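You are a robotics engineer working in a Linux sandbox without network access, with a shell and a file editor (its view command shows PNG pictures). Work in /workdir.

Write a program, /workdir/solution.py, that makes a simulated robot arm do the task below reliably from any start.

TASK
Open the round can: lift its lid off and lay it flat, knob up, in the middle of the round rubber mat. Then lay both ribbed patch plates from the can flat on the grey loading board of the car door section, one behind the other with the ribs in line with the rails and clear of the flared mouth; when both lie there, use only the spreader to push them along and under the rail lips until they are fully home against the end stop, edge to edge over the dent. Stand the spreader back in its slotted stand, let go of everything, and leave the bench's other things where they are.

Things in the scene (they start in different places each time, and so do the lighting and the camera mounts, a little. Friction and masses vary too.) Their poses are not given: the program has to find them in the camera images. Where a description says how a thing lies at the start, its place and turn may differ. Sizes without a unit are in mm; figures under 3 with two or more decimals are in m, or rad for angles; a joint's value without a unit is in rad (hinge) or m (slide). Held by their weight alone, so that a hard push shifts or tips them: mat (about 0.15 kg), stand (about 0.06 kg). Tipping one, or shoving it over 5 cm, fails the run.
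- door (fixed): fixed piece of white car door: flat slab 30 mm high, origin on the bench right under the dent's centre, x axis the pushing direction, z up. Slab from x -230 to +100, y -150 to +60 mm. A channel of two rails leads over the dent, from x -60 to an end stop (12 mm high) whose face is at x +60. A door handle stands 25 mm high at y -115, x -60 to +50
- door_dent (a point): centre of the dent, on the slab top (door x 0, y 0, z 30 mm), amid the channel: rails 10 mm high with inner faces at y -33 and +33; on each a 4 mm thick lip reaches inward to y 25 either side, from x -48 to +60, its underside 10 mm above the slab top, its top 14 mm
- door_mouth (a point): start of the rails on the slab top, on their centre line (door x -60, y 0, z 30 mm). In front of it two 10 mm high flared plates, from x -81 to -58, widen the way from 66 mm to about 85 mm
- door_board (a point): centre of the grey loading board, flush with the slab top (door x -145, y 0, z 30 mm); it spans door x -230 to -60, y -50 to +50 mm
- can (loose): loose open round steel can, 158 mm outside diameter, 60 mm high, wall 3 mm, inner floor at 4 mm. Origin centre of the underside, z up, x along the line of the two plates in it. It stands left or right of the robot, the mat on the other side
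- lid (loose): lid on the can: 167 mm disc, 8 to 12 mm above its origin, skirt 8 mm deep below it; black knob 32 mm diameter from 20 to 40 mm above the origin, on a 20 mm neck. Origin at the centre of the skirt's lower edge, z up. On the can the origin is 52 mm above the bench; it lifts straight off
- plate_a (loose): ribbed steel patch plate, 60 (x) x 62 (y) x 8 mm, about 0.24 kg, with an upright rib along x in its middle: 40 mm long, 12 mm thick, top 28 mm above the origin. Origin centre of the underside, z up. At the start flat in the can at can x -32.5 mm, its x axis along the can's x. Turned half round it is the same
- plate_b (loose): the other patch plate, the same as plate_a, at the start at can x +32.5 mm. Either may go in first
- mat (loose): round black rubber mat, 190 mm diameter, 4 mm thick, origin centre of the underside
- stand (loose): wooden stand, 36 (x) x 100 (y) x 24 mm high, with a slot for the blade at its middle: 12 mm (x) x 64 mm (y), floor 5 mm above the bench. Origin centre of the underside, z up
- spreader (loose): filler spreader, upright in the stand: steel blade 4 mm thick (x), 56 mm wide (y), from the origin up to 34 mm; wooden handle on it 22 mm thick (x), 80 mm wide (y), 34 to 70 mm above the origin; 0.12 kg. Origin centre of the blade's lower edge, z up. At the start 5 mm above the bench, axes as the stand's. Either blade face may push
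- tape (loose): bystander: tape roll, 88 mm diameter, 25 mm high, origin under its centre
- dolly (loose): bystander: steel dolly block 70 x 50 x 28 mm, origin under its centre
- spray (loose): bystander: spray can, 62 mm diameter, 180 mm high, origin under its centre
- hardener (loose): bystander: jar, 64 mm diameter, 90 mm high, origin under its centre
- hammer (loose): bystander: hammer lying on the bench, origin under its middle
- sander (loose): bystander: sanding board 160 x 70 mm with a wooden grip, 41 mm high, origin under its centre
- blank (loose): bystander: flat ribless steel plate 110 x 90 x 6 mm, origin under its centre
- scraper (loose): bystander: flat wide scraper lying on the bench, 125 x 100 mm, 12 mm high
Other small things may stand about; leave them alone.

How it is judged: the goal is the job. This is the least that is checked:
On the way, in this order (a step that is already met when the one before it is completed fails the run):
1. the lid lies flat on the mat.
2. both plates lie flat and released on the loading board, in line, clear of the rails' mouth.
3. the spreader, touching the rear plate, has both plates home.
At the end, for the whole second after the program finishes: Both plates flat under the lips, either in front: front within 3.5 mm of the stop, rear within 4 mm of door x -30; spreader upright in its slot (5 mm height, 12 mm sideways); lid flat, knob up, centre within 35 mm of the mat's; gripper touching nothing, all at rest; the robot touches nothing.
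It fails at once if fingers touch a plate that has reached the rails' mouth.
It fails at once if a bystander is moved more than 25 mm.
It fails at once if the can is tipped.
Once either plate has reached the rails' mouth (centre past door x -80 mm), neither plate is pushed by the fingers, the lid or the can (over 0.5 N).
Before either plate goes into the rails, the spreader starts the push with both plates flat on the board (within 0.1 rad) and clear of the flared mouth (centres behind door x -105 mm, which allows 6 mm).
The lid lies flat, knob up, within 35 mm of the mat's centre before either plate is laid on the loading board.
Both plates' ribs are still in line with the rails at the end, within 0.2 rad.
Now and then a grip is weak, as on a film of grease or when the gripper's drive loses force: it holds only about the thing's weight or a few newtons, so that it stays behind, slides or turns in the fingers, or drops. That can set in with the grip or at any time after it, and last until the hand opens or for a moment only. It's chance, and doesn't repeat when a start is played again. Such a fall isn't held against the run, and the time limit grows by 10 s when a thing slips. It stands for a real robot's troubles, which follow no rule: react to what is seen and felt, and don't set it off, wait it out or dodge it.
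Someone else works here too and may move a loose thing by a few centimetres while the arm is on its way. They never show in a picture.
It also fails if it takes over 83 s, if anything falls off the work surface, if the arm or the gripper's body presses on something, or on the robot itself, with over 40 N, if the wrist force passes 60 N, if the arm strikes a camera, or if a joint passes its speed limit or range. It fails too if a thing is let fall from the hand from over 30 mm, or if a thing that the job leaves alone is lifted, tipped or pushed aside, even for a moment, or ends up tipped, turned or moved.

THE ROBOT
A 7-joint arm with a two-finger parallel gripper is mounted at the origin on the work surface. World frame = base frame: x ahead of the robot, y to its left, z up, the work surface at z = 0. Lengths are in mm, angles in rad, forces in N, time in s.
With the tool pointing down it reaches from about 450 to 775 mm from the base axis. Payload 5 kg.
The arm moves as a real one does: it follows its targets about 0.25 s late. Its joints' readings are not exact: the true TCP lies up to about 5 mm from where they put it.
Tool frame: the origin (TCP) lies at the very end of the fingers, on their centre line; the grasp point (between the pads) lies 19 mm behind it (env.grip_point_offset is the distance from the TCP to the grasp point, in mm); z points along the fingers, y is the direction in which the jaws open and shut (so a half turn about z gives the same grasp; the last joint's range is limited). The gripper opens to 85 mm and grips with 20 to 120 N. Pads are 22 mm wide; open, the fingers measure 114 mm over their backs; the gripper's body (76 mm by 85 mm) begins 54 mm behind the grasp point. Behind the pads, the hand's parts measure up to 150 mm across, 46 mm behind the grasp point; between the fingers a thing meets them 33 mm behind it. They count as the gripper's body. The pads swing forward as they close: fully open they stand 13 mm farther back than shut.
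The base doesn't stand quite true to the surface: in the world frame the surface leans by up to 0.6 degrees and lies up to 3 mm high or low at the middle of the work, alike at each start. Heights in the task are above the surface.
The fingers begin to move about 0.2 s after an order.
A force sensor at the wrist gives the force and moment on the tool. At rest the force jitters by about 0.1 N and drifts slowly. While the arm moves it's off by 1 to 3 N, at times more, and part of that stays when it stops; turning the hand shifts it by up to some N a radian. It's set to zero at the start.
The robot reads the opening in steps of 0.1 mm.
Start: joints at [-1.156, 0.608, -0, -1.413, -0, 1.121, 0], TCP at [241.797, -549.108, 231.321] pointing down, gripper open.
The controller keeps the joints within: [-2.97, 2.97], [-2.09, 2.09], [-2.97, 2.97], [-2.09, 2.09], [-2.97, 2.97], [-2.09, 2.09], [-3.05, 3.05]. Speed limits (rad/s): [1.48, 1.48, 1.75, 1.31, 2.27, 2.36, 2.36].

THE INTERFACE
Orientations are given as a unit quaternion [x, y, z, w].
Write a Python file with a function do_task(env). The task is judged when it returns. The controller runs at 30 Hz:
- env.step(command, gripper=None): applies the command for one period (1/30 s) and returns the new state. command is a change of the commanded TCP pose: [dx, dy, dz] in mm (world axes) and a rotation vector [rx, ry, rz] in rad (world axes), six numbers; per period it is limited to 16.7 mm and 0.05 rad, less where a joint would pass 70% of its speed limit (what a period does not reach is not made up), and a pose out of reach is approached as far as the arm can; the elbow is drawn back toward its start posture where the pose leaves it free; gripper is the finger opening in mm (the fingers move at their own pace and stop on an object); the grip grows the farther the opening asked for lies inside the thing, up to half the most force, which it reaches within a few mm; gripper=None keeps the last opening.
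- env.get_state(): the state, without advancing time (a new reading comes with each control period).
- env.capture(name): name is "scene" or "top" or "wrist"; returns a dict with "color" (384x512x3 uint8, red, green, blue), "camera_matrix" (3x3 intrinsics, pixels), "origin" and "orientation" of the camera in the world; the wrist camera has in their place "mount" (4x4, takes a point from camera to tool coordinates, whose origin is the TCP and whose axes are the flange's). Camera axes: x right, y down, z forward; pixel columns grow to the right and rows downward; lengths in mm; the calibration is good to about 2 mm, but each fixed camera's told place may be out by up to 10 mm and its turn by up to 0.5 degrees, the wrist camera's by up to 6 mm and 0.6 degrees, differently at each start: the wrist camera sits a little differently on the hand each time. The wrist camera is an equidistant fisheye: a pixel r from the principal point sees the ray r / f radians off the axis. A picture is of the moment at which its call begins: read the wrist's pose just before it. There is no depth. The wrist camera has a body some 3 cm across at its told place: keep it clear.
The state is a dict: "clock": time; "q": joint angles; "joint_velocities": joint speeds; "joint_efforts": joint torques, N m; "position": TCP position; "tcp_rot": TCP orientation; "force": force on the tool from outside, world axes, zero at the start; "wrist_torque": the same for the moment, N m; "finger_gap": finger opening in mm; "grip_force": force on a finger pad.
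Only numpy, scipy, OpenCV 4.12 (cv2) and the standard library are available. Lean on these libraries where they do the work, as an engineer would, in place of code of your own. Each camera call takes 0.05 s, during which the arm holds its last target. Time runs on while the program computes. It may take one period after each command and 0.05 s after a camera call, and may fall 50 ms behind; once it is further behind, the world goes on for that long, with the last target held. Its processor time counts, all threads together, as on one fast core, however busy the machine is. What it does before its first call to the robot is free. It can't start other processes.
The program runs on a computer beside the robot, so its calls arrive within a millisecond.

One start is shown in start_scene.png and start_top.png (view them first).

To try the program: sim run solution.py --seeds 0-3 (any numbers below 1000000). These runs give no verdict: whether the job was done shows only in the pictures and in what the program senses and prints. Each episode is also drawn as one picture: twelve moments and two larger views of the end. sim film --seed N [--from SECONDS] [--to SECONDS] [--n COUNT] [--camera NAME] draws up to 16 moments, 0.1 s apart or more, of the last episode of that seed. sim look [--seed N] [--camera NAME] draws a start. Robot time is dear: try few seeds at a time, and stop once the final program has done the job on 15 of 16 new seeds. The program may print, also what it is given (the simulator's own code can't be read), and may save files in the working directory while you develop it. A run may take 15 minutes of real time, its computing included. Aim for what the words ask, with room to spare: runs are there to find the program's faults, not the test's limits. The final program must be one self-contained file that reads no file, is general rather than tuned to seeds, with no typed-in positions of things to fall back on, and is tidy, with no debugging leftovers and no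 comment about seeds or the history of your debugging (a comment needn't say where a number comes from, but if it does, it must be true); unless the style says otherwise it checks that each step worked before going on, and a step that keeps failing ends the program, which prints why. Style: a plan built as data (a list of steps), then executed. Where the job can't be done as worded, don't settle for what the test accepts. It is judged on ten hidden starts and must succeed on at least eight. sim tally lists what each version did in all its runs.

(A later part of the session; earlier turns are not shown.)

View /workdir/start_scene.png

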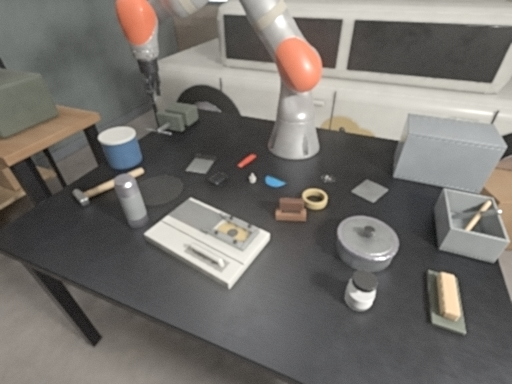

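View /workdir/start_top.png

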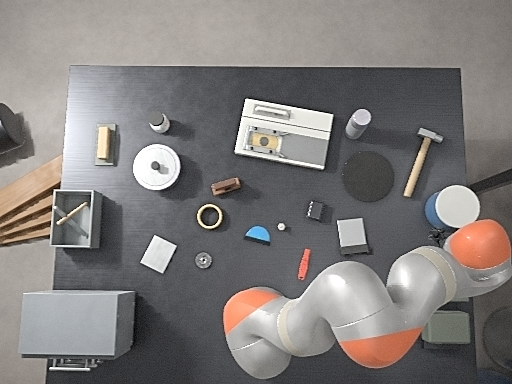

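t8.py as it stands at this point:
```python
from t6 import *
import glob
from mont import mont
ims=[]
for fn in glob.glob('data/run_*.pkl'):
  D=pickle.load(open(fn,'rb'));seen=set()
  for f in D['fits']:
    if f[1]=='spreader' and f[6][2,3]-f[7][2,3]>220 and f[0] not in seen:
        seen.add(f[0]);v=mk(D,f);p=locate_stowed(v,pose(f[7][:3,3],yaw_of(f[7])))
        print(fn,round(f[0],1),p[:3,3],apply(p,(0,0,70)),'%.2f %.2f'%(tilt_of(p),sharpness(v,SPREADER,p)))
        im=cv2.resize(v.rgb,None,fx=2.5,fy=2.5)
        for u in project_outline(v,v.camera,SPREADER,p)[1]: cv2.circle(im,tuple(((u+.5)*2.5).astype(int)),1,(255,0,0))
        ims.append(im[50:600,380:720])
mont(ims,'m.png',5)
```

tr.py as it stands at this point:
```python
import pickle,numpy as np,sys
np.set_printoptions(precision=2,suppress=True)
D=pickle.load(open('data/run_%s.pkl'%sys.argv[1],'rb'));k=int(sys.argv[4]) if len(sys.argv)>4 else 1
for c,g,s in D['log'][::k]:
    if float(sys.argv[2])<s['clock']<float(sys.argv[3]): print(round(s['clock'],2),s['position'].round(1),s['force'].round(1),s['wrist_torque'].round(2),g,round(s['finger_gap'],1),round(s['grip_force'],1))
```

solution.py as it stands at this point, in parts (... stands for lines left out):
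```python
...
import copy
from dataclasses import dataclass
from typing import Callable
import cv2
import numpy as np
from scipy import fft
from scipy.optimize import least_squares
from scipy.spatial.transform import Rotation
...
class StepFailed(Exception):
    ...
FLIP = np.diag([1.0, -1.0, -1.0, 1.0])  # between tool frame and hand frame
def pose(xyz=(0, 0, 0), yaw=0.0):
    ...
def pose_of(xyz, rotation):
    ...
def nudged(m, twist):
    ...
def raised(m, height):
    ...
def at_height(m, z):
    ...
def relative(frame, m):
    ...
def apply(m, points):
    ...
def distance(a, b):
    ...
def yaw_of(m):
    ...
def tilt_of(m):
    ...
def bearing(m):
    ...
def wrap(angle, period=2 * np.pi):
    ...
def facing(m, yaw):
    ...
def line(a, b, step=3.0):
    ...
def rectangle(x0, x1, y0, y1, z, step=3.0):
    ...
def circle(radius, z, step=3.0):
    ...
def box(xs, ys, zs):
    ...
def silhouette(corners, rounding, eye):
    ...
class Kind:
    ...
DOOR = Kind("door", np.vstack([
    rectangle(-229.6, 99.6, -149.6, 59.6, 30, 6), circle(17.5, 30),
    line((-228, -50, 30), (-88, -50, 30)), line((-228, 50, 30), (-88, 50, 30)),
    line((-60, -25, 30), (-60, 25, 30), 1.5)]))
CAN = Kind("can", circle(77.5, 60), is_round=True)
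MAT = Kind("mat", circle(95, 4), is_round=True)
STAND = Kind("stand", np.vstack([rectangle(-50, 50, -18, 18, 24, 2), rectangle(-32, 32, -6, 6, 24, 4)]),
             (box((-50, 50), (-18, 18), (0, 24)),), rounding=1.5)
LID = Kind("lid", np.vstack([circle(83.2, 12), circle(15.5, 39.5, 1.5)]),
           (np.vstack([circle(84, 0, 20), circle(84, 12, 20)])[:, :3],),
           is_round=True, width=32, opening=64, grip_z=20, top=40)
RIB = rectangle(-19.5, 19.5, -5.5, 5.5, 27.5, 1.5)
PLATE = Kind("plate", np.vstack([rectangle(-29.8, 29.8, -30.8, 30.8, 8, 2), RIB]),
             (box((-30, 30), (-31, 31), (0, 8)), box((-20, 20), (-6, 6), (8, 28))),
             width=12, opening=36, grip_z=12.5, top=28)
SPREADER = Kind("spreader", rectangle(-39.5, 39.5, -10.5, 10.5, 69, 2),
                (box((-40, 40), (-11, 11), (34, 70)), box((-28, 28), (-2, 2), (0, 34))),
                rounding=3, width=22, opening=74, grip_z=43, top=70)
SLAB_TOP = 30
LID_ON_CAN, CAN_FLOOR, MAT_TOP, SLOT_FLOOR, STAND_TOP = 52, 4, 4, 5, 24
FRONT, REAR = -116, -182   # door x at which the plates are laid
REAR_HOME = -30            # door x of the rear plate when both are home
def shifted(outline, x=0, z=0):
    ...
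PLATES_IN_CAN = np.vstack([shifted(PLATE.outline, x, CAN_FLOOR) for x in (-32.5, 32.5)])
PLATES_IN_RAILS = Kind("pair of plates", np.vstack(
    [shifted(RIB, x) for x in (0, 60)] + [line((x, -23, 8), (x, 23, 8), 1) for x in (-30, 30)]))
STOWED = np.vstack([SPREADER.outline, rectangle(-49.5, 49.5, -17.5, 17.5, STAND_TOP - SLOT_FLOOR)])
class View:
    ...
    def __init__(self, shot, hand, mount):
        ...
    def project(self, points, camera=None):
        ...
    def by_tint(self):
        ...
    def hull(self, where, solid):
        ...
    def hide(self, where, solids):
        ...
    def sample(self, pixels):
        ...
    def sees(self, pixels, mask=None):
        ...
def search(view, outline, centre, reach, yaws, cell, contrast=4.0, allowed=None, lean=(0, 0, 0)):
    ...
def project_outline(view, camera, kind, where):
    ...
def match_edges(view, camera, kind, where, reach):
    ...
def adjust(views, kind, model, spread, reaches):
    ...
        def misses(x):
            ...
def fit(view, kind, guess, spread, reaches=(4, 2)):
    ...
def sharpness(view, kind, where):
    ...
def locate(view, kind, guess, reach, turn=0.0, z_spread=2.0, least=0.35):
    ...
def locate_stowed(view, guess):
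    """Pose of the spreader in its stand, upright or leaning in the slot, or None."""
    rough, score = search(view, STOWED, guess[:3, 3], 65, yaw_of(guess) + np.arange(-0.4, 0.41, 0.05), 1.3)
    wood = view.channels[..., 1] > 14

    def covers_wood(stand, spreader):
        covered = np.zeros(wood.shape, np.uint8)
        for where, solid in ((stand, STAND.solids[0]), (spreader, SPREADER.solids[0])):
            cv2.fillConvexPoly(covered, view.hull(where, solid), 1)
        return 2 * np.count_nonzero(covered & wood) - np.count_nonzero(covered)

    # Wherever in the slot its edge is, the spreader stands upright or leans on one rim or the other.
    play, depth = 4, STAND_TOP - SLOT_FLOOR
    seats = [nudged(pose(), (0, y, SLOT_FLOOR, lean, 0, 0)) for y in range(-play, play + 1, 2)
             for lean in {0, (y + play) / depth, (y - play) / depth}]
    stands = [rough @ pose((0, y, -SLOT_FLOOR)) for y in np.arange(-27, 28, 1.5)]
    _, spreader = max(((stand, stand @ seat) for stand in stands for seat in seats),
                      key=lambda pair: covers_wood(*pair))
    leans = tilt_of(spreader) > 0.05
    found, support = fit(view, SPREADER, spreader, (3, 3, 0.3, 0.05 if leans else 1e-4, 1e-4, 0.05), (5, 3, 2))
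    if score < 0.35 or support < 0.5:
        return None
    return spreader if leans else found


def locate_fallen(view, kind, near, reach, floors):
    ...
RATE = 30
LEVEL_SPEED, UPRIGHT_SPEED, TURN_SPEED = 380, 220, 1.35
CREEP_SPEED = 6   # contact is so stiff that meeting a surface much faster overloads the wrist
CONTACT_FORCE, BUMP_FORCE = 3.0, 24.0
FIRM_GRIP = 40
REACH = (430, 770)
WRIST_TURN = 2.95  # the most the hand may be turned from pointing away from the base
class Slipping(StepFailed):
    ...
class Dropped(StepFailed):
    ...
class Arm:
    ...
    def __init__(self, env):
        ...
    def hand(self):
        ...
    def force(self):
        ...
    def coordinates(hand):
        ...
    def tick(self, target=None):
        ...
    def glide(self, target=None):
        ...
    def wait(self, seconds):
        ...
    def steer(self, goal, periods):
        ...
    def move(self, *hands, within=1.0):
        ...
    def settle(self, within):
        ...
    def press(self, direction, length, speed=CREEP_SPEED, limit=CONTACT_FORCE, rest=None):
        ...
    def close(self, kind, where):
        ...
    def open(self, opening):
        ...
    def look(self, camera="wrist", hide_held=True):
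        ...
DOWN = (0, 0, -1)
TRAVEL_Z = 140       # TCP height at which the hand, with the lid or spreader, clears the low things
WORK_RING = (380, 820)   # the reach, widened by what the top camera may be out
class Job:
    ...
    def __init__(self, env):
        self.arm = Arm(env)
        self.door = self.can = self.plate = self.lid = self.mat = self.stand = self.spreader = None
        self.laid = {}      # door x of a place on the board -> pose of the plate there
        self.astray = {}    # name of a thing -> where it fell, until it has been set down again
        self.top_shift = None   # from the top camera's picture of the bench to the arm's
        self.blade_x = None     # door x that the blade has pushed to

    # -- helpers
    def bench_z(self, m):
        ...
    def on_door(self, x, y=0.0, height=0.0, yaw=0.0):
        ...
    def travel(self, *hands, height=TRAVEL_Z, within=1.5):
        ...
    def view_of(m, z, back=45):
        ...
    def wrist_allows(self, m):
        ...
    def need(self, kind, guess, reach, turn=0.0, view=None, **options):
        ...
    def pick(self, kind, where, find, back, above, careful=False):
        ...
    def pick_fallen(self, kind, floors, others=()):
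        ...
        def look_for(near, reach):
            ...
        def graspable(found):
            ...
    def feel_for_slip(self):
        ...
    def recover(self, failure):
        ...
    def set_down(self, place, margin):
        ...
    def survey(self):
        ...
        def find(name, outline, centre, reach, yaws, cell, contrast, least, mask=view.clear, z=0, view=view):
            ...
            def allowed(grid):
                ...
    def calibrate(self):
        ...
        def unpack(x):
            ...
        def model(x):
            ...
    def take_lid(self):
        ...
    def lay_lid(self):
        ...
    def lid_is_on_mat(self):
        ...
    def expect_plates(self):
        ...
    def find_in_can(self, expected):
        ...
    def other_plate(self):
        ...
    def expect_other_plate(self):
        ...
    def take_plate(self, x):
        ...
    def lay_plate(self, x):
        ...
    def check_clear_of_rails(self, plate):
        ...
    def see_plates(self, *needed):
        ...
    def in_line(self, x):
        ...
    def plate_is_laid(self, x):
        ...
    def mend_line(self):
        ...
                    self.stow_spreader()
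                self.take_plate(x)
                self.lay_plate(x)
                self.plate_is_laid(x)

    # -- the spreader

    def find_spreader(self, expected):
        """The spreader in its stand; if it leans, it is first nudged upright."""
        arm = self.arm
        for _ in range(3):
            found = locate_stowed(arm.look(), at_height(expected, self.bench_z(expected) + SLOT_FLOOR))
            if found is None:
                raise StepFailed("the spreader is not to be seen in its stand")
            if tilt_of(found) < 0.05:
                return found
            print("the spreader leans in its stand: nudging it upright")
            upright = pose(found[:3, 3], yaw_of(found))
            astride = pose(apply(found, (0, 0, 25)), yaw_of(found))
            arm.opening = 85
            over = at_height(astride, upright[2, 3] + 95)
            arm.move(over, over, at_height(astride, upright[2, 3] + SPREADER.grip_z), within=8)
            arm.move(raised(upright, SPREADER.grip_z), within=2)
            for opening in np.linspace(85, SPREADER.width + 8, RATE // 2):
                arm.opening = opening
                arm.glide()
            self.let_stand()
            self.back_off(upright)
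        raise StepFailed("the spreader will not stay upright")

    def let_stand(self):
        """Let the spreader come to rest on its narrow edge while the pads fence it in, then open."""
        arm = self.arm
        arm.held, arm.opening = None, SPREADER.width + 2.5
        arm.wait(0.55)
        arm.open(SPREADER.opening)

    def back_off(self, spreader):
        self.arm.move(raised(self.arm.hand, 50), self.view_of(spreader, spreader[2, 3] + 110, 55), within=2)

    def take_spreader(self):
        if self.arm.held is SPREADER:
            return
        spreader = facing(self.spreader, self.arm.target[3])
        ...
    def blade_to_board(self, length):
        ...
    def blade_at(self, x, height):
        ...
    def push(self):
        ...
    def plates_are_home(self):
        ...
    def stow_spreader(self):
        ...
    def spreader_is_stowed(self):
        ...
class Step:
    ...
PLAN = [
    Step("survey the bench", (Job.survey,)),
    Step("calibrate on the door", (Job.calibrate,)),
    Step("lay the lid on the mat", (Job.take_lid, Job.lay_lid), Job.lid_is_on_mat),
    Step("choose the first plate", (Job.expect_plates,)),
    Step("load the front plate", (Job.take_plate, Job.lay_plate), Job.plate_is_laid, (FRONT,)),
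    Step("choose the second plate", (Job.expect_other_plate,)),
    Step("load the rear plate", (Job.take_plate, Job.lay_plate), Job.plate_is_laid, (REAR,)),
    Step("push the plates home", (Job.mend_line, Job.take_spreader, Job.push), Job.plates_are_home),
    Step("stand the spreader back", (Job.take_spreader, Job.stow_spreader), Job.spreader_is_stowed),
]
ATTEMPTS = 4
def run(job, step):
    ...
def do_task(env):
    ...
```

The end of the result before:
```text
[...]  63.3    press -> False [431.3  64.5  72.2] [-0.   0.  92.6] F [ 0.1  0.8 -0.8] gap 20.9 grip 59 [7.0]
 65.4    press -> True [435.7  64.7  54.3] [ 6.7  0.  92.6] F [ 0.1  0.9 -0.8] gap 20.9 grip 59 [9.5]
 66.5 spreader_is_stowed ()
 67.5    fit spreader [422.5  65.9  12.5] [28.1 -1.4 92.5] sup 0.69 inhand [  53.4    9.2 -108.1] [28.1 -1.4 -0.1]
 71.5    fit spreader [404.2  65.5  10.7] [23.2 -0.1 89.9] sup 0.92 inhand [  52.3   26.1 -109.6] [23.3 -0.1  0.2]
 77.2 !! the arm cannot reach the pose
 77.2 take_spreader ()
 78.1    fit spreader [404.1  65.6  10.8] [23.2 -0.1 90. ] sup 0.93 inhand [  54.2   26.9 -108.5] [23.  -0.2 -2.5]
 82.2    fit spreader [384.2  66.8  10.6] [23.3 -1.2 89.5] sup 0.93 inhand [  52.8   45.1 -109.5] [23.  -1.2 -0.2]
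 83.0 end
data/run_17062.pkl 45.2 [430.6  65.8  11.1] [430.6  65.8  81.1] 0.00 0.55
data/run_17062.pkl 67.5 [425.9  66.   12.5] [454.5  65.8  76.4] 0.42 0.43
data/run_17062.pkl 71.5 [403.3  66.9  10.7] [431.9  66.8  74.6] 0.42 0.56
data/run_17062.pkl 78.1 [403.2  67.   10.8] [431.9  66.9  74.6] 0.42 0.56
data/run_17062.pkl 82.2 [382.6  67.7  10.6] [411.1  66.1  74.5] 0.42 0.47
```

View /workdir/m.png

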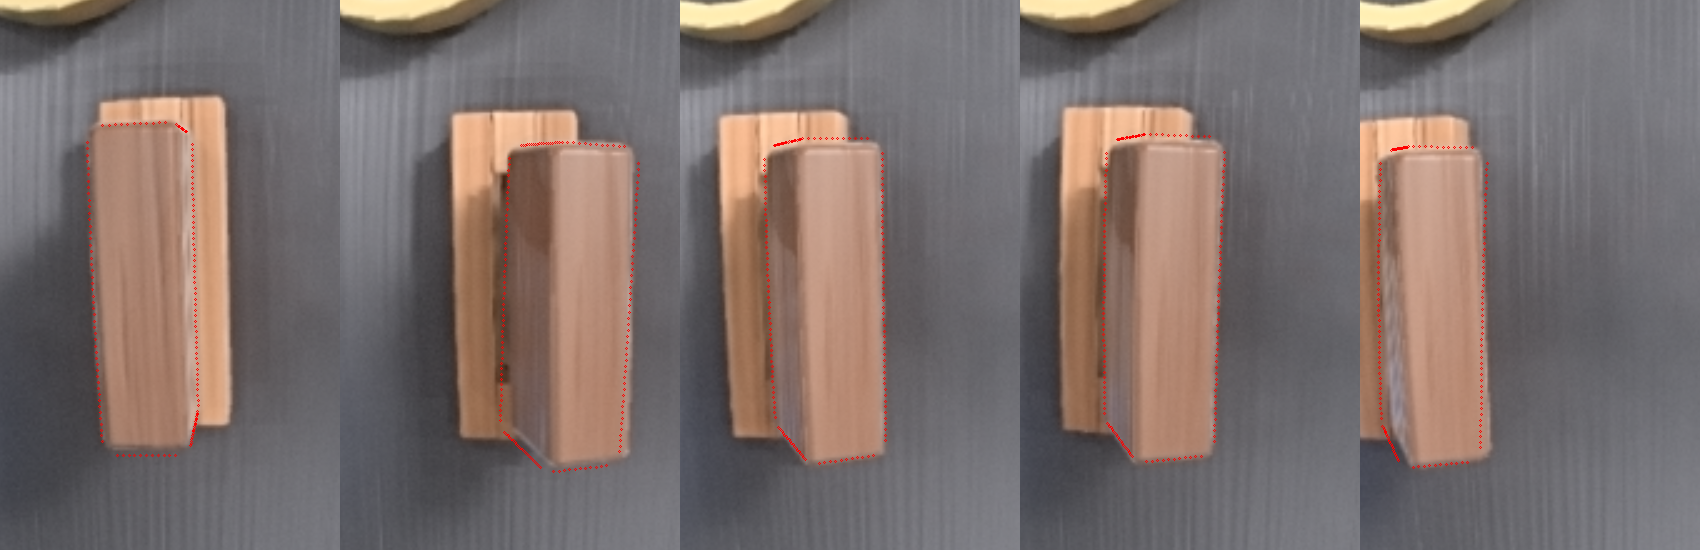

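```bash
cd /workdir; python3 - <<'E'
s=open('solution.py').read()
def rep(a,b,n=1):
    global s
    assert s.count(a)==n,(a,s.count(a))
    s=s.replace(a,b)
def between(a,b,new):
    global s
    i=s.index(a);j=s.index(b,i);s=s[:i]+new+s[j:]
between("    def find_spreader","    def let_stand",'''    def find_spreader(self, expected):
        """The spreader in its stand; if it leans, it is first nudged upright."""
        expected = at_height(expected, self.bench_z(expected) + SLOT_FLOOR)
        found = locate_stowed(self.arm.look(), expected)
        if found is not None and tilt_of(found) > 0.05 and self.may_nudge:
            print("nudging the leaning spreader upright")
            self.may_nudge = False   # a nudge that fails shoves the stand, so it is not repeated
            self.nudge_upright(found)
            found = locate_stowed(self.arm.look(), expected)
        if found is None:
            raise StepFailed("the spreader is not to be seen in its stand")
        if tilt_of(found) > 0.05:
            raise StepFailed("the spreader leans in its stand")
        self.may_nudge = True
        return found

    def nudge_upright(self, spreader):
        """Close in on the handle while rising: pads that dragged down on it would slide the stand."""
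        arm, floor = self.arm, spreader[2, 3]
        upright = pose(spreader[:3, 3], yaw_of(spreader))
        astride = pose(apply(spreader, (0, 0, 15)), yaw_of(spreader))
        arm.opening = 85
        over = at_height(astride, floor + 95)
        arm.move(over, over, at_height(astride, floor + 24), within=3)
        end = arm.coordinates(raised(upright, 56))
        for target, opening in zip(np.linspace(arm.target, end, RATE), np.linspace(85, SPREADER.width + 4, RATE)):
            arm.opening = opening
            arm.glide(target)
        self.let_stand()
        self.back_off(upright)

''')
rep('''        self.blade_x = None     # door x that the blade has pushed to
''','''        self.blade_x = None     # door x that the blade has pushed to
        self.may_nudge = True
''')
rep('''    wood = view.channels[..., 1] > 14
''','''    _, bare = search(view, STAND.outline, guess[:3, 3] - (0, 0, SLOT_FLOOR), 65, [yaw_of(rough)], 1.3)
    if score < 0.35 or bare > 0.85:
        return None
    wood = view.channels[..., 1] > 14
''')
rep("if score < 0.35 or support < 0.5:","if support < 0.5:")
rep('''upright or leaning in the slot, or None."""''','''upright or leaning; None if only the bare stand is seen."""''')
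open('solution.py','w').write(s)
E
(cat solution.py hooks.py; cat <<'E'
INJECT=[]
_sd=Job.set_down;_once=[1]
def _crooked(self,place,margin):
    if self.arm.held is SPREADER and _once:
        _once.pop();place=nudged(place,(0,1,0,.12,0,0))
    _sd(self,place,margin)
Job.set_down=_crooked
E
) > dev.py; rm data/run_*; sim run dev.py --seeds 16; grep -v "fit plate" data/run_*.txt | cut -c1-150 | sed -n '/take_spreader/,$p' | grep -v "^ [45].*fit spreader"; python3 t8.py
```

View /workdir/m.png

```text
seed 16: ran (79.72 s, 0.28 s of it while the program computed)
  peaks (forces smoothed over 0.04 s; joint_speed as a share of its limit): {'wrist_N': 18.55, 'joint_speed': 0.69}; upsets: ['mat was moved 20 mm at 1.0 s']
  printed:
    lay the lid on the mat: the grip on the lid went weak
    nudging the leaning spreader upright
    stand the spreader back: the spreader leans in its stand
    stand the spreader back: the spreader leans in its stand
    stand the spreader back: the spreader leans in its stand
    stand the spreader back: the spreader leans in its stand
    gave up trying to stand the spreader back: the spreader leans in its stand
    tag 17062 t=78.3
seed 16 drawn, picture: /workdir/pics/film_24_16.png
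1 run
 45.3 take_spreader ()
 47.9    search n=190 [430.5  67.   11. ] [ 0.   0.  91.7] 0.80
 47.9    search n=174 [430.5  67.    6. ] [ 0.   0.  91.7] 0.71
 49.8    close -> None [430.7  66.   54.2] [-0.   0.  92.3] F [-1.6  0.7 11. ] gap 20.9 grip 58 []
 49.8 push ()
 52.0    feel_for_slip -> 17.941533705432356 [629.4 -55.  121. ] [-0.   0.  -3.1] F [ 0.4  0.4 -0.8] gap 20.7 grip 64 []
 52.0    search n=188 [672.7  46.1  35.2] [ 0.   0.  86.5] 0.76
 52.0    search n=188 [669.  -17.6  34.9] [ 0.   0.  86.7] 0.71
 57.0    press -> True [664.3 -57.6  84.6] [-0.  -0.  -3.6] F [ 0.5  0.4 -0.6] gap 20.7 grip 65 [np.float64(25.941533705432356)]
 61.4    press -> False [673.8  95.4  88.3] [-0.   0.  -3.6] F [ 0.3 -0.8 -0.4] gap 20.7 grip 64 [155, 42, 10]
 62.5    press -> True [674.1 101.5  88.3] [-0.   0.  -3.6] F [ 0.  -1.2 -1.3] gap 20.7 grip 64 [9, 10, 10]
 62.6 plates_are_home ()
 63.6    search n=224 [677.3 132.3  36.6] [ 0.   0.  86.4] 0.78
 63.6    fit pair of plates [677.4 133.2  36.4] [-0.   0.  86.5] sup 0.90 inhand [ 57.3  -7.  -89.8] [ 0.  0. 90.]
 63.6 take_spreader ()
 63.6 stow_spreader ()
 66.3    search n=174 [432.  66.   6.] [ 0.   0.  92.3] 0.95
 66.3    fit stand [431.6  66.5   6.1] [-0.   0.  92.6] sup 1.00 inhand [  80.9   -0.5 -118.8] [-0.   0.   0.3]
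 66.3    fit spreader [434.4 -13.2  75.8] [-0.   0.3 92.3] sup 0.90 inhand [  1.1  -0.2 -49.1] [-0.   0.3 -0. ]
 66.3    fit spreader [434.4 -13.2  75.8] [-0.   0.3 92.3] sup 0.85 inhand [  1.   -0.2 -49.1] [-0.   0.3  0. ]
 66.3    fit spreader [434.1 -15.5  72. ] [ 0.   2.  92.3] sup 1.00 inhand [ -1.2   0.2 -52.9] [0. 2. 0.]
 66.3    fit spreader [434.1 -15.6  71.8] [ 0.   2.1 92.4] sup 1.00 inhand [ -1.3   0.2 -53.2] [0.  2.1 0.1]
 66.3    fit spreader [433.4 -15.6  59.7] [-0.   0.9 92.4] sup 0.72 inhand [ -1.2   0.9 -65.2] [-0.   0.9  0.1]
 66.3    feel_for_slip -> 3.5 [434.3 -14.3 124.9] [ 0.  -0.  92.3] F [ 0.   1.  -1.2] gap 20.7 grip 64 []
 68.9    press -> False [431.5  65.4  75.8] [ 0.   0.  92.6] F [ 0.1  1.1 -1. ] gap 20.7 grip 64 [7.0]
 71.1    press -> True [436.3  65.6  57.8] [ 6.7  0.  92.6] F [-0.2  1.1 -1. ] gap 20.7 grip 64 [9.5]
 72.2 spreader_is_stowed ()
 73.2    search n=190 [432.9  66.5  11.1] [ 0.   0.  89.7] 0.59
 73.2    search n=174 [431.6  66.5   6.1] [ 0.   0.  89.7] 0.54
 73.2    fit spreader [418.2  66.8  14.5] [32.7 -1.6 92.7] sup 0.78 inhand [  54.4   13.5 -106.1] [32.7 -1.6  0.1]
 77.5    search n=190 [425.1  66.5  11.1] [ 0.   0.  89.7] 0.61
 77.5    search n=174 [431.6  67.8   6.1] [ 0.   0.  89.7] 0.54
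 77.5    fit spreader [429.2  65.3  10.7] [-2.8  0.2 92. ] sup 0.76 inhand [  52.2    1.1 -110.1] [-2.7  0.2  2.3]
 77.5 !! the spreader leans in its stand
 77.5 take_spreader ()
 77.8    search n=190 [423.8  66.5  11.1] [ 0.   0.  92.6] 0.62
 77.8    search n=174 [430.3  67.8   6.1] [ 0.   0.  92.6] 0.63
 77.8    fit spreader [429.4  65.8  10.7] [-3.3 -0.  92. ] sup 0.82 inhand [  54.2    1.7 -110.4] [-3.2 -0.1  0.6]
 77.8 !! the spreader leans in its stand
 77.8 take_spreader ()
 78.1    search n=190 [425.1  66.5  11.1] [ 0.   0.  89.7] 0.62
 78.1    search n=174 [431.6  67.8   6.1] [ 0.   0.  89.7] 0.54
 78.1    fit spreader [429.6  65.7  10.7] [-3.4  0.2 92. ] sup 0.79 inhand [  54.3    2.1 -110.4] [-3.3  0.2 -0.3]
 78.1 !! the spreader leans in its stand
 78.1 take_spreader ()
 78.3    search n=190 [425.1  66.5  11.1] [ 0.   0.  89.7] 0.62
 78.3    search n=174 [429.   67.8   6.1] [ 0.   0.  89.7] 0.53
 78.3    fit spreader [428.8  65.4  10.7] [-2.4  0.1 91.7] sup 0.78 inhand [  54.     3.1 -110.4] [-2.3  0.1 -0.9]
 78.3 !! the spreader leans in its stand
 78.3 end
data/run_17062.pkl 47.9 [430.6  65.7  11.1] [430.6  65.7  81.1] 0.00 0.55
data/run_17062.pkl 73.2 [426.8  68.1  14.5] [455.4  68.   78.4] 0.42 0.41
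data/run_17062.pkl 77.5 [432.3  66.9  10.7] [424.9  66.6  80.3] 0.11 0.52
data/run_17062.pkl 77.8 [432.5  67.3  10.7] [425.2  67.1  80.3] 0.11 0.52
data/run_17062.pkl 78.1 [431.2  67.2  10.7] [423.9  66.9  80.3] 0.11 0.48
data/run_17062.pkl 78.3 [431.9  66.9  10.7] [424.5  66.6  80.3] 0.11 0.50
```

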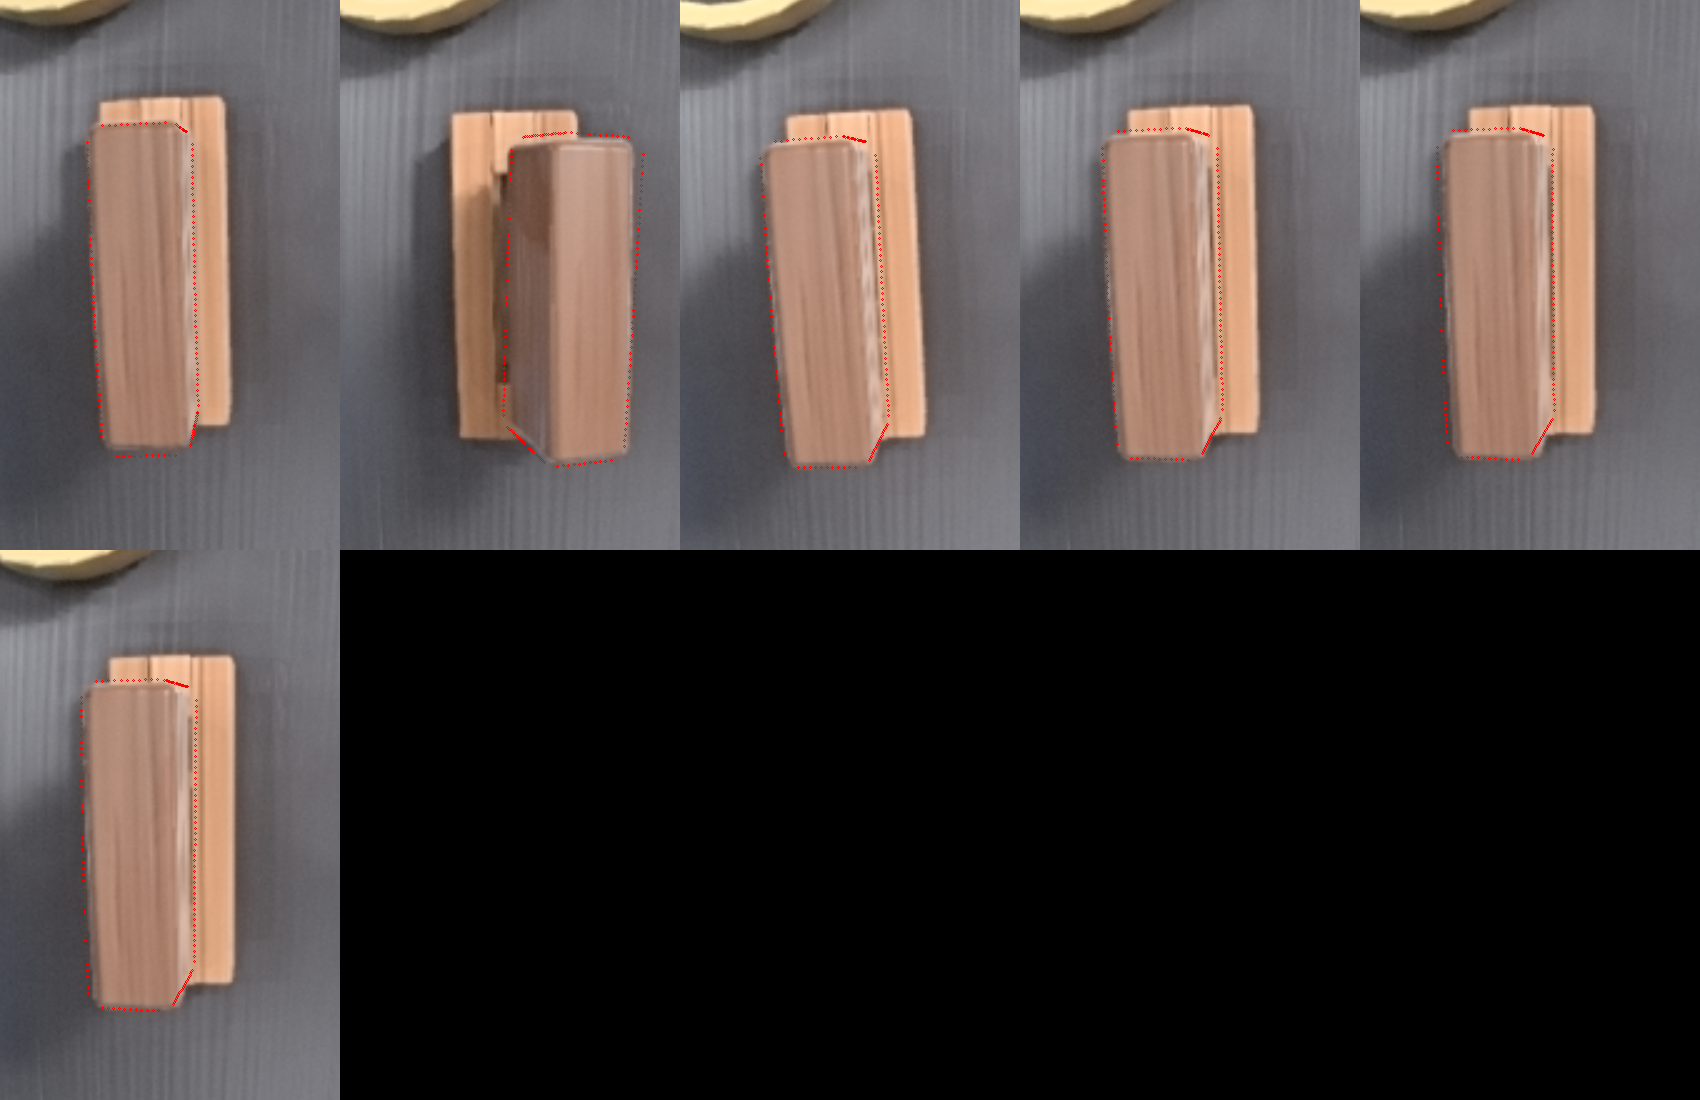

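```bash
cd /workdir; python3 - <<'E'
s=open('solution.py').read()
def rep(a,b,n=1):
    global s
    assert s.count(a)==n,(a,s.count(a))
    s=s.replace(a,b)
rep("for lean in {0, (y + play) / depth, (y - play) / depth}]","for lean in {0, (y + play) / depth, (y - play) / depth} if lean == 0 or abs(lean) > 0.15]")
rep("leans on one rim or the other.\n","leans on one rim or the other.\n    # A lean of a few degrees cannot be told from upright.\n")
rep("bare > 0.85:","bare > max(0.85, score + 0.1):")
open('solution.py','w').write(s)
E
python3 t8.py; python3 tr.py 17062 49.6 51.2 | awk '{print $1,$(NF-1),$NF}' | tr '\n' ';'; echo; sed -n '/take_lid/,/lid_is_on/p' data/run_17062.txt | grep -v "search\|fit" | cut -c1-130; python3 -m pyflakes solution.py 2>&1 | head -3; awk 'length>115' solution.py; sed -n '1,/^# -* the job/p' solution.py | sed -n '125,470p'
```

```text
data/run_17062.pkl 47.9 [430.6  65.7  11.1] [430.6  65.7  81.1] 0.00 0.55
data/run_17062.pkl 73.2 [426.8  68.1  14.5] [455.4  68.   78.4] 0.42 0.41
data/run_17062.pkl 77.5 [426.8  64.5  10.7] [426.8  64.5  80.7] 0.00 0.54
data/run_17062.pkl 77.8 [425.9  65.4  10.7] [425.9  65.4  80.7] 0.00 0.61
data/run_17062.pkl 78.1 [425.9  65.5  10.7] [425.9  65.5  80.7] 0.00 0.59
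data/run_17062.pkl 78.3 [426.6  65.5  10.7] [426.6  65.5  80.7] 0.00 0.55
49.63 25.7 0.0;49.67 21.1 49.6;49.7 20.9 58.2;49.73 20.9 58.2;49.77 20.9 58.2;49.8 20.9 58.2;49.83 20.9 58.2;49.87 20.9 58.2;49.9 20.9 58.6;49.93 20.9 58.6;49.97 20.9 58.6;50.0 20.9 58.6;50.03 20.9 58.6;50.07 20.9 58.6;50.1 20.9 58.6;50.13 20.9 58.6;50.17 20.9 58.6;50.2 20.9 58.6;50.23 20.9 58.6;50.27 20.9 58.6;50.3 20.9 58.7;50.33 20.9 58.7;50.37 20.9 58.7;50.4 20.9 58.7;50.43 20.9 58.7;50.47 20.9 58.7;50.5 20.9 58.7;50.53 20.9 58.7;50.57 20.9 58.7;50.6 20.9 58.7;50.63 20.9 58.7;50.67 20.9 58.7;50.7 20.9 58.7;50.73 20.9 58.7;50.77 20.9 58.7;50.8 20.9 58.7;50.83 20.9 58.7;50.87 20.9 58.7;50.9 20.9 58.7;50.93 20.9 58.7;50.97 20.9 58.7;51.0 20.9 58.7;51.03 20.9 58.7;51.07 20.9 58.7;51.1 20.9 58.7;51.13 20.9 58.7;51.17 20.9 58.7;
  9.0 take_lid ()
 13.0    close -> None [505.7 419.3  79.3] [-0.  -0.  39.5] F [-0.4  0.1  7.5] gap 30.0 grip 59 []
 13.0 lay_lid ()
 13.1 !! the grip on the lid went weak
 13.5 take_lid ()
 15.7    close -> None [506.1 419.1  79.2] [-0.  -0.  39.7] F [-0.3 -0.2  7.5] gap 30.0 grip 59 []
 15.7 lay_lid ()
 19.4    feel_for_slip -> 3.5 [ 430.6 -316.7  140. ] [ -0.    0.  -86.3] F [-0.   0.2 -1.1] gap 30.0 grip 59 []
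 22.6    press -> True [ 453.4 -374.6   26.9] [  0.   -0.  -86.5] F [-0.8 -0.2 -0.2] gap 30.0 grip 59 [11.5]
 23.1 lid_is_on_mat ()
            side = np.cross(eye - centre, direction)
            side *= np.sign(side @ out) / np.linalg.norm(side)
            if (side * out >= 0).all():
                centre = centre + rounding * side
                rows.append(line(centre - direction * half, centre + direction * half, 1.5))
    return np.vstack(rows)


@dataclass(frozen=True)
class Kind:
    """What is known of a thing's shape, and how it is gripped."""
    name: str
    outline: np.ndarray   # level edges, for the search
    solids: tuple = ()    # convex parts, which hide what is behind them
    rounding: float = 0   # if set, the fit uses the silhouette of the first solid
    is_round: bool = False
    width: float = 0      # between the pads
    opening: float = 0    # of the jaws on the way in and out
    grip_z: float = 0     # of the TCP above the thing's origin
    top: float = 0        # of the gripped part


DOOR = Kind("door", np.vstack([
    rectangle(-229.6, 99.6, -149.6, 59.6, 30, 6), circle(17.5, 30),
    line((-228, -50, 30), (-88, -50, 30)), line((-228, 50, 30), (-88, 50, 30)),
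    line((-60, -25, 30), (-60, 25, 30), 1.5)]))
CAN = Kind("can", circle(77.5, 60), is_round=True)
MAT = Kind("mat", circle(95, 4), is_round=True)
STAND = Kind("stand", np.vstack([rectangle(-50, 50, -18, 18, 24, 2), rectangle(-32, 32, -6, 6, 24, 4)]),
             (box((-50, 50), (-18, 18), (0, 24)),), rounding=1.5)
LID = Kind("lid", np.vstack([circle(83.2, 12), circle(15.5, 39.5, 1.5)]),
           (np.vstack([circle(84, 0, 20), circle(84, 12, 20)])[:, :3],),
           is_round=True, width=32, opening=64, grip_z=20, top=40)
RIB = rectangle(-19.5, 19.5, -5.5, 5.5, 27.5, 1.5)
PLATE = Kind("plate", np.vstack([rectangle(-29.8, 29.8, -30.8, 30.8, 8, 2), RIB]),
             (box((-30, 30), (-31, 31), (0, 8)), box((-20, 20), (-6, 6), (8, 28))),
             width=12, opening=36, grip_z=12.5, top=28)
SPREADER = Kind("spreader", rectangle(-39.5, 39.5, -10.5, 10.5, 69, 2),
                (box((-40, 40), (-11, 11), (34, 70)), box((-28, 28), (-2, 2), (0, 34))),
                rounding=3, width=22, opening=74, grip_z=43, top=70)

SLAB_TOP = 30
LID_ON_CAN, CAN_FLOOR, MAT_TOP, SLOT_FLOOR, STAND_TOP = 52, 4, 4, 5, 24
FRONT, REAR = -116, -182   # door x at which the plates are laid
REAR_HOME = -30            # door x of the rear plate when both are home


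def shifted(outline, x=0, z=0):
    return outline + (x, 0, z, 0, 0, 0)


PLATES_IN_CAN = np.vstack([shifted(PLATE.outline, x, CAN_FLOOR) for x in (-32.5, 32.5)])
PLATES_IN_RAILS = Kind("pair of plates", np.vstack(
    [shifted(RIB, x) for x in (0, 60)] + [line((x, -23, 8), (x, 23, 8), 1) for x in (-30, 30)]))
STOWED = np.vstack([SPREADER.outline, rectangle(-49.5, 49.5, -17.5, 17.5, STAND_TOP - SLOT_FLOOR)])


# ---------------------------------------------------------------- vision

class View:
    """One picture with the pose of its camera."""

    def __init__(self, shot, hand, mount):
        self.rgb, self.hand = shot["color"], hand
        k = np.asarray(shot["camera_matrix"])
        self.focal, self.centre = np.array([k[0, 0], k[1, 1]]), k[:2, 2]
        self.fisheye = "mount" in shot
        if self.fisheye:
            self.camera = hand @ mount
        else:
            self.camera = pose_of(shot["origin"], Rotation.from_quat(shot["orientation"]))
        mix = np.float32([[0.30, 0.59, 0.11], [1.5, -1.5, 0], [0, 1.5, -1.5]])
        self.channels = cv2.GaussianBlur(cv2.transform(np.float32(self.rgb), mix), (0, 0), 0.7)
        self.clear = np.zeros(self.rgb.shape[:2], np.uint8)
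        self.clear[3:-3, 3:-3] = 1

    def project(self, points, camera=None):
        camera = self.camera if camera is None else camera
        q = (points - camera[:3, 3]) @ camera[:3, :3]
        if self.fisheye:
            r = np.hypot(q[..., 0], q[..., 1]) + 1e-9
            scale = np.arctan2(r, q[..., 2]) / r
        else:
            scale = 1 / q[..., 2]
        return q[..., :2] * scale[..., None] * self.focal + self.centre

    def by_tint(self):
        """The view with colour stressed: the mat may be as dark as the bench, but is less blue."""
        view = copy.copy(self)
        view.channels = self.channels * np.float32([0.4, 2.5, 2.5])
        return view

    def hull(self, where, solid):
        return cv2.convexHull(np.int32(np.rint(self.project(apply(where, solid)))))

    def hide(self, where, solids):
        """Ignore the pixels that these convex solids cover."""
        for solid in solids:
            hull = self.hull(where, solid)
            cv2.fillConvexPoly(self.clear, hull, 0)
            cv2.polylines(self.clear, [hull], True, 0, 7)

    def sample(self, pixels):
        return cv2.remap(self.channels, np.float32(pixels), None, cv2.INTER_LINEAR,
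                         borderMode=cv2.BORDER_REPLICATE)

    def sees(self, pixels, mask=None):
        mask = self.clear if mask is None else mask
        grid = np.float32(pixels).reshape(len(pixels), -1, 2)
        return cv2.remap(mask, grid, None, cv2.INTER_NEAREST).reshape(pixels.shape[:-1]) > 0


def search(view, outline, centre, reach, yaws, cell, contrast=4.0, allowed=None, lean=(0, 0, 0)):
    """Best pose of an outline within `reach` of `centre`, and its score (0 to 1).

    The outline lies in a level plane, or in one tipped by the rotation vector `lean`.
    Each level of the outline is correlated with the edge directions of the picture as
    projected onto that level. `allowed` takes world points and says which may be the origin.
    """
    size = np.linalg.norm(outline[:, :2], axis=1).max()
    n = fft.next_fast_len(int(2 * (reach + size) / cell) + 4)
    axis = (np.arange(n) - n // 2) * cell
    gx, gy = np.meshgrid(axis, axis, indexing="ij")
    plane = pose_of(centre, Rotation.from_rotvec(lean))
    grid = apply(plane, np.stack([gx, gy, 0 * gx], -1))
    levels = []
    for z in np.unique(outline[:, 2]):
        pixels = view.project(grid + z * plane[:3, 2])
        flat = view.sample(pixels)
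        dx, dy = (cv2.Sobel(flat, cv2.CV_32F, *order, scale=0.125) for order in ((0, 1), (1, 0)))
        xx, yy, xy = ((a * b).sum(-1) for a, b in ((dx, dx), (dy, dy), (dx, dy)))
        field = (yy - xx - 2j * xy) / (xx + yy + contrast ** 2) * view.sees(pixels)
        levels.append((fft.fft2(field), outline[outline[:, 2] == z]))
    barred = np.hypot(gx, gy) > reach
    if allowed:
        barred |= ~allowed(grid)
    best = (pose(centre), -1.0)
    for yaw in yaws:
        turn, spectrum = np.exp(1j * yaw), 0
        for field, edges in levels:
            at = (edges[:, 0] + 1j * edges[:, 1]) * turn / cell
            stamp = np.zeros((n, n), np.complex64)
            np.add.at(stamp, (np.rint(at.real).astype(int), np.rint(at.imag).astype(int)),
                      ((edges[:, 3] + 1j * edges[:, 4]) * turn) ** 2)
            spectrum = spectrum + field * fft.fft2(stamp).conj()
        score = fft.ifft2(spectrum).real / len(outline)
        score[barred] = -1
        i = np.unravel_index(score.argmax(), score.shape)
        if score[i] > best[1]:
            best = (plane @ pose((gx[i], gy[i], 0), yaw), float(score[i]))
    return best


def project_outline(view, camera, kind, where):
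    """A thing's outline points, with their pixels and the directions along and across it there."""
    outline = kind.outline
    if kind.rounding:
        outline = silhouette(kind.solids[0], kind.rounding, relative(where, camera)[:3, 3])
    points = outline[:, :3]
    at = view.project(apply(where, points), camera)
    along = view.project(apply(where, points + outline[:, 3:]), camera) - at
    along /= np.linalg.norm(along, axis=1, keepdims=True) + 1e-9
    return points, at, along, along[:, ::-1] * (1, -1)


def match_edges(view, camera, kind, where, reach):
    """Pair a thing's outline with the picture's edges up to `reach` pixels away.

    Returns the paired points, their pixels and normals, and how many points were in view.
    """
    points, at, along, normal = project_outline(view, camera, kind, where)
    offsets = np.arange(-reach - 1, reach + 1.1, 0.5)
    across = at[:, None] + offsets[:, None] * normal[:, None]
    profile = sum(view.sample(across + k * along[:, None]) for k in (-1.5, 0, 1.5)) / 3
    slope = np.linalg.norm(profile[:, 2:] - profile[:, :-2], axis=2)
    left, mid, right, offsets = slope[:, :-2], slope[:, 1:-1], slope[:, 2:], offsets[2:-2]
    merit = np.sqrt(mid) * np.exp(-0.5 * (offsets / reach) ** 2)
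    merit *= (mid >= left) & (mid > right) & (mid > 2.0)
    peak = np.arange(len(at)), merit.argmax(1)
    bend = np.minimum(left[peak] - 2 * mid[peak] + right[peak], -1e-6)
    shift = offsets[peak[1]] + 0.25 * (left[peak] - right[peak]) / bend
    visible = view.sees(at)
    ok = visible & (merit[peak] > 0)
    return points[ok], (at + shift[:, None] * normal)[ok], normal[ok], visible.sum()


def adjust(views, kind, model, spread, reaches):
    """Robust fit of parameters, expected within `spread` of zero, to the edges in the views.

    model(parameters) gives the thing's pose and each view's camera pose. Returns the
    parameters and the share of the visible outline that ends up on an edge.
    """
    spread = np.array(spread, float)
    x = np.zeros(len(spread))
    for reach in reaches:
        where, cameras = model(x * spread)
        matches = [match_edges(v, c, kind, where, reach) for v, c in zip(views, cameras)]

        def misses(x):
            where, cameras = model(x * spread)
            return np.concatenate([((v.project(apply(where, points), c) - pixels) * normal).sum(1)
                                   for v, c, (points, pixels, normal, _) in zip(views, cameras, matches)])

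        # Neighbouring edge points err together, so the prior is repeated to keep its weight.
        repeats = 1 + len(matches[0][0]) // 12
        x = least_squares(lambda x: np.r_[misses(x), np.tile(0.5 * x, repeats)], x,
                          loss="soft_l1", f_scale=0.5, max_nfev=6).x
    return x * spread, (np.abs(misses(x)) < 1.2).sum() / max(sum(m[3] for m in matches), 30)


def fit(view, kind, guess, spread, reaches=(4, 2)):
    twist, support = adjust([view], kind, lambda t: (nudged(guess, t), [view.camera]), spread, reaches)
    return nudged(guess, twist), support


def sharpness(view, kind, where):
    """How crisp the picture's edges are right on the outline (0 to 1); shadows and grain score low."""
    at, _, normal = project_outline(view, view.camera, kind, where)[1:]
    step = view.sample((at + normal)[None]) - view.sample((at - normal)[None])
    slope = np.linalg.norm(step[0], axis=1)[view.sees(at)]
    return (slope / (slope + 20)).sum() / max(len(slope), 30)


def locate(view, kind, guess, reach, turn=0.0, z_spread=2.0, least=0.35):
    """Pose of a level thing within `reach` and `turn` of `guess`, or None if it is not seen."""
    yaws = yaw_of(guess) + (np.zeros(1) if kind.is_round else np.arange(-turn, turn + 0.01, 0.05))
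    if kind is MAT:
        rough, score = search(view.by_tint(), kind.outline, guess[:3, 3], reach, yaws, 2.5, 2)
    else:
        rough, score = search(view, kind.outline, guess[:3, 3], reach, yaws, 1.3)
    found, support = fit(view, kind, rough, (3, 3, z_spread, 1e-4, 1e-4, 1e-4 if kind.is_round else 0.05))
    return found if score > least and support > 0.45 else None


def locate_stowed(view, guess):
    """Pose of the spreader in its stand, upright or leaning; None if only the bare stand is seen."""
    rough, score = search(view, STOWED, guess[:3, 3], 65, yaw_of(guess) + np.arange(-0.4, 0.41, 0.05), 1.3)
    _, bare = search(view, STAND.outline, guess[:3, 3] - (0, 0, SLOT_FLOOR), 65, [yaw_of(rough)], 1.3)
    if score < 0.35 or bare > max(0.85, score + 0.1):
        return None
    wood = view.channels[..., 1] > 14

    def covers_wood(stand, spreader):
        covered = np.zeros(wood.shape, np.uint8)
        for where, solid in ((stand, STAND.solids[0]), (spreader, SPREADER.solids[0])):
            cv2.fillConvexPoly(covered, view.hull(where, solid), 1)
        return 2 * np.count_nonzero(covered & wood) - np.count_nonzero(covered)

    # Wherever in the slot its edge is, the spreader stands upright or leans on one rim or the other.
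    # A lean of a few degrees cannot be told from upright.
    play, depth = 4, STAND_TOP - SLOT_FLOOR
    seats = [nudged(pose(), (0, y, SLOT_FLOOR, lean, 0, 0)) for y in range(-play, play + 1, 2)
             for lean in {0, (y + play) / depth, (y - play) / depth} if lean == 0 or abs(lean) > 0.15]
    stands = [rough @ pose((0, y, -SLOT_FLOOR)) for y in np.arange(-27, 28, 1.5)]
    _, spreader = max(((stand, stand @ seat) for stand in stands for seat in seats),
                      key=lambda pair: covers_wood(*pair))
    leans = tilt_of(spreader) > 0.05
    found, support = fit(view, SPREADER, spreader, (3, 3, 0.3, 0.05 if leans else 1e-4, 1e-4, 0.05), (5, 3, 2))
    if support < 0.5:
        return None
    return spreader if leans else found


def locate_fallen(view, kind, near, reach, floors):
    """Pose of a thing that lies on one of the `floors` (heights) or leans between them, or None."""
    yaws = yaw_of(near) + (np.zeros(1) if kind.is_round else np.arange(-np.pi / 2, np.pi / 2, 0.1))
    turn = 1e-4 if kind.is_round else 0.08
    fits = []
    for z in floors:
        rough, _ = search(view, kind.outline, (*near[:2, 3], z), reach, yaws, 1.8, 12)
        fits.append((*fit(view, kind, rough, (3, 3, 1.5, 1e-4, 1e-4, turn)), 0.03))
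    leans = [(lean * np.cos(a), lean * np.sin(a), 0) for a in np.arange(6) * np.pi / 3
             for lean in ((0.15, 0.35, 0.62) if kind.is_round else (0.3,))]
    leaning = [search(view, kind.outline, (*near[:2, 3], z), reach, yaws, 2.4, 14, lean=lean)
               for z in np.arange(min(floors) + 9, max(floors) + 14, 14) for lean in leans]
    for rough, _ in sorted(leaning, key=lambda r: -r[1])[:6]:
        fits.append((*fit(view, kind, rough, (4, 4, 8, 0.15, 0.15, turn), (6, 3, 2)), 0))
    merits = [(sharpness(view, kind, m) + level_bonus, m) for m, support, level_bonus in fits if support > 0.75]
    merit, best = max(merits, key=lambda pair: pair[0], default=(0, None))
    return best if merit > 0.5 else None


# ---------------------------------------------------------------- arm

RATE = 30
LEVEL_SPEED, UPRIGHT_SPEED, TURN_SPEED = 380, 220, 1.35
CREEP_SPEED = 6   # contact is so stiff that meeting a surface much faster overloads the wrist
CONTACT_FORCE, BUMP_FORCE = 3.0, 24.0
FIRM_GRIP = 40
REACH = (430, 770)
WRIST_TURN = 2.95  # the most the hand may be turned from pointing away from the base


class Slipping(StepFailed):
    """The grip has gone weak while the held thing is still on, or just over, its support."""


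class Dropped(StepFailed):
    """The held thing has left the fingers."""


class Arm:
    """Motion, gripper and cameras. Targets are hand poses."""

    def __init__(self, env):
        self.env = env
        self.state = env.get_state()
        self.target = self.coordinates(self.hand)
        self.mount = FLIP @ np.asarray(env.capture("wrist")["mount"])
        self.opening = None
        self.held = None       # the kind of thing in the fingers
        self.in_hand = None    # and its pose in the hand frame
        self.resting_z = None  # TCP height up to which the held thing could safely be let go

    @property
    def hand(self):
        return pose_of(self.state["position"], Rotation.from_quat(self.state["tcp_rot"])) @ FLIP

    @property
    def force(self):
        return np.asarray(self.state["force"])

    @staticmethod
    def coordinates(hand):
        """x, y, z, yaw, pitch, roll, with the yaw that keeps the last joint in its range."""
        yaw, pitch, roll = Rotation.from_matrix(hand[:3, :3]).as_euler("ZYX")
        return np.r_[hand[:3, 3], bearing(hand) + wrap(yaw - bearing(hand)), pitch, roll]

    def tick(self, target=None):
        """One control period."""
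        target = self.target if target is None else target
        turn = Rotation.from_euler("ZYX", target[3:]) * Rotation.from_euler("ZYX", self.target[3:]).inv()
        self.state = self.env.step(np.r_[target[:3] - self.target[:3], turn.as_rotvec()], self.opening)
        self.target = target
        if not self.held:
            return
        if self.state["finger_gap"] < self.held.width - 7:
            raise Dropped(f"the {self.held.name} slipped out of the fingers")
        if self.resting_z is not None and self.state["position"][2] > self.resting_z:
            self.resting_z = None
        if self.resting_z is not None and self.state["grip_force"] < FIRM_GRIP - 5:
            self.resting_z = None
            raise Slipping(f"the grip on the {self.held.name} went weak")

    def glide(self, target=None):
        """One control period of a move that should meet nothing."""
```

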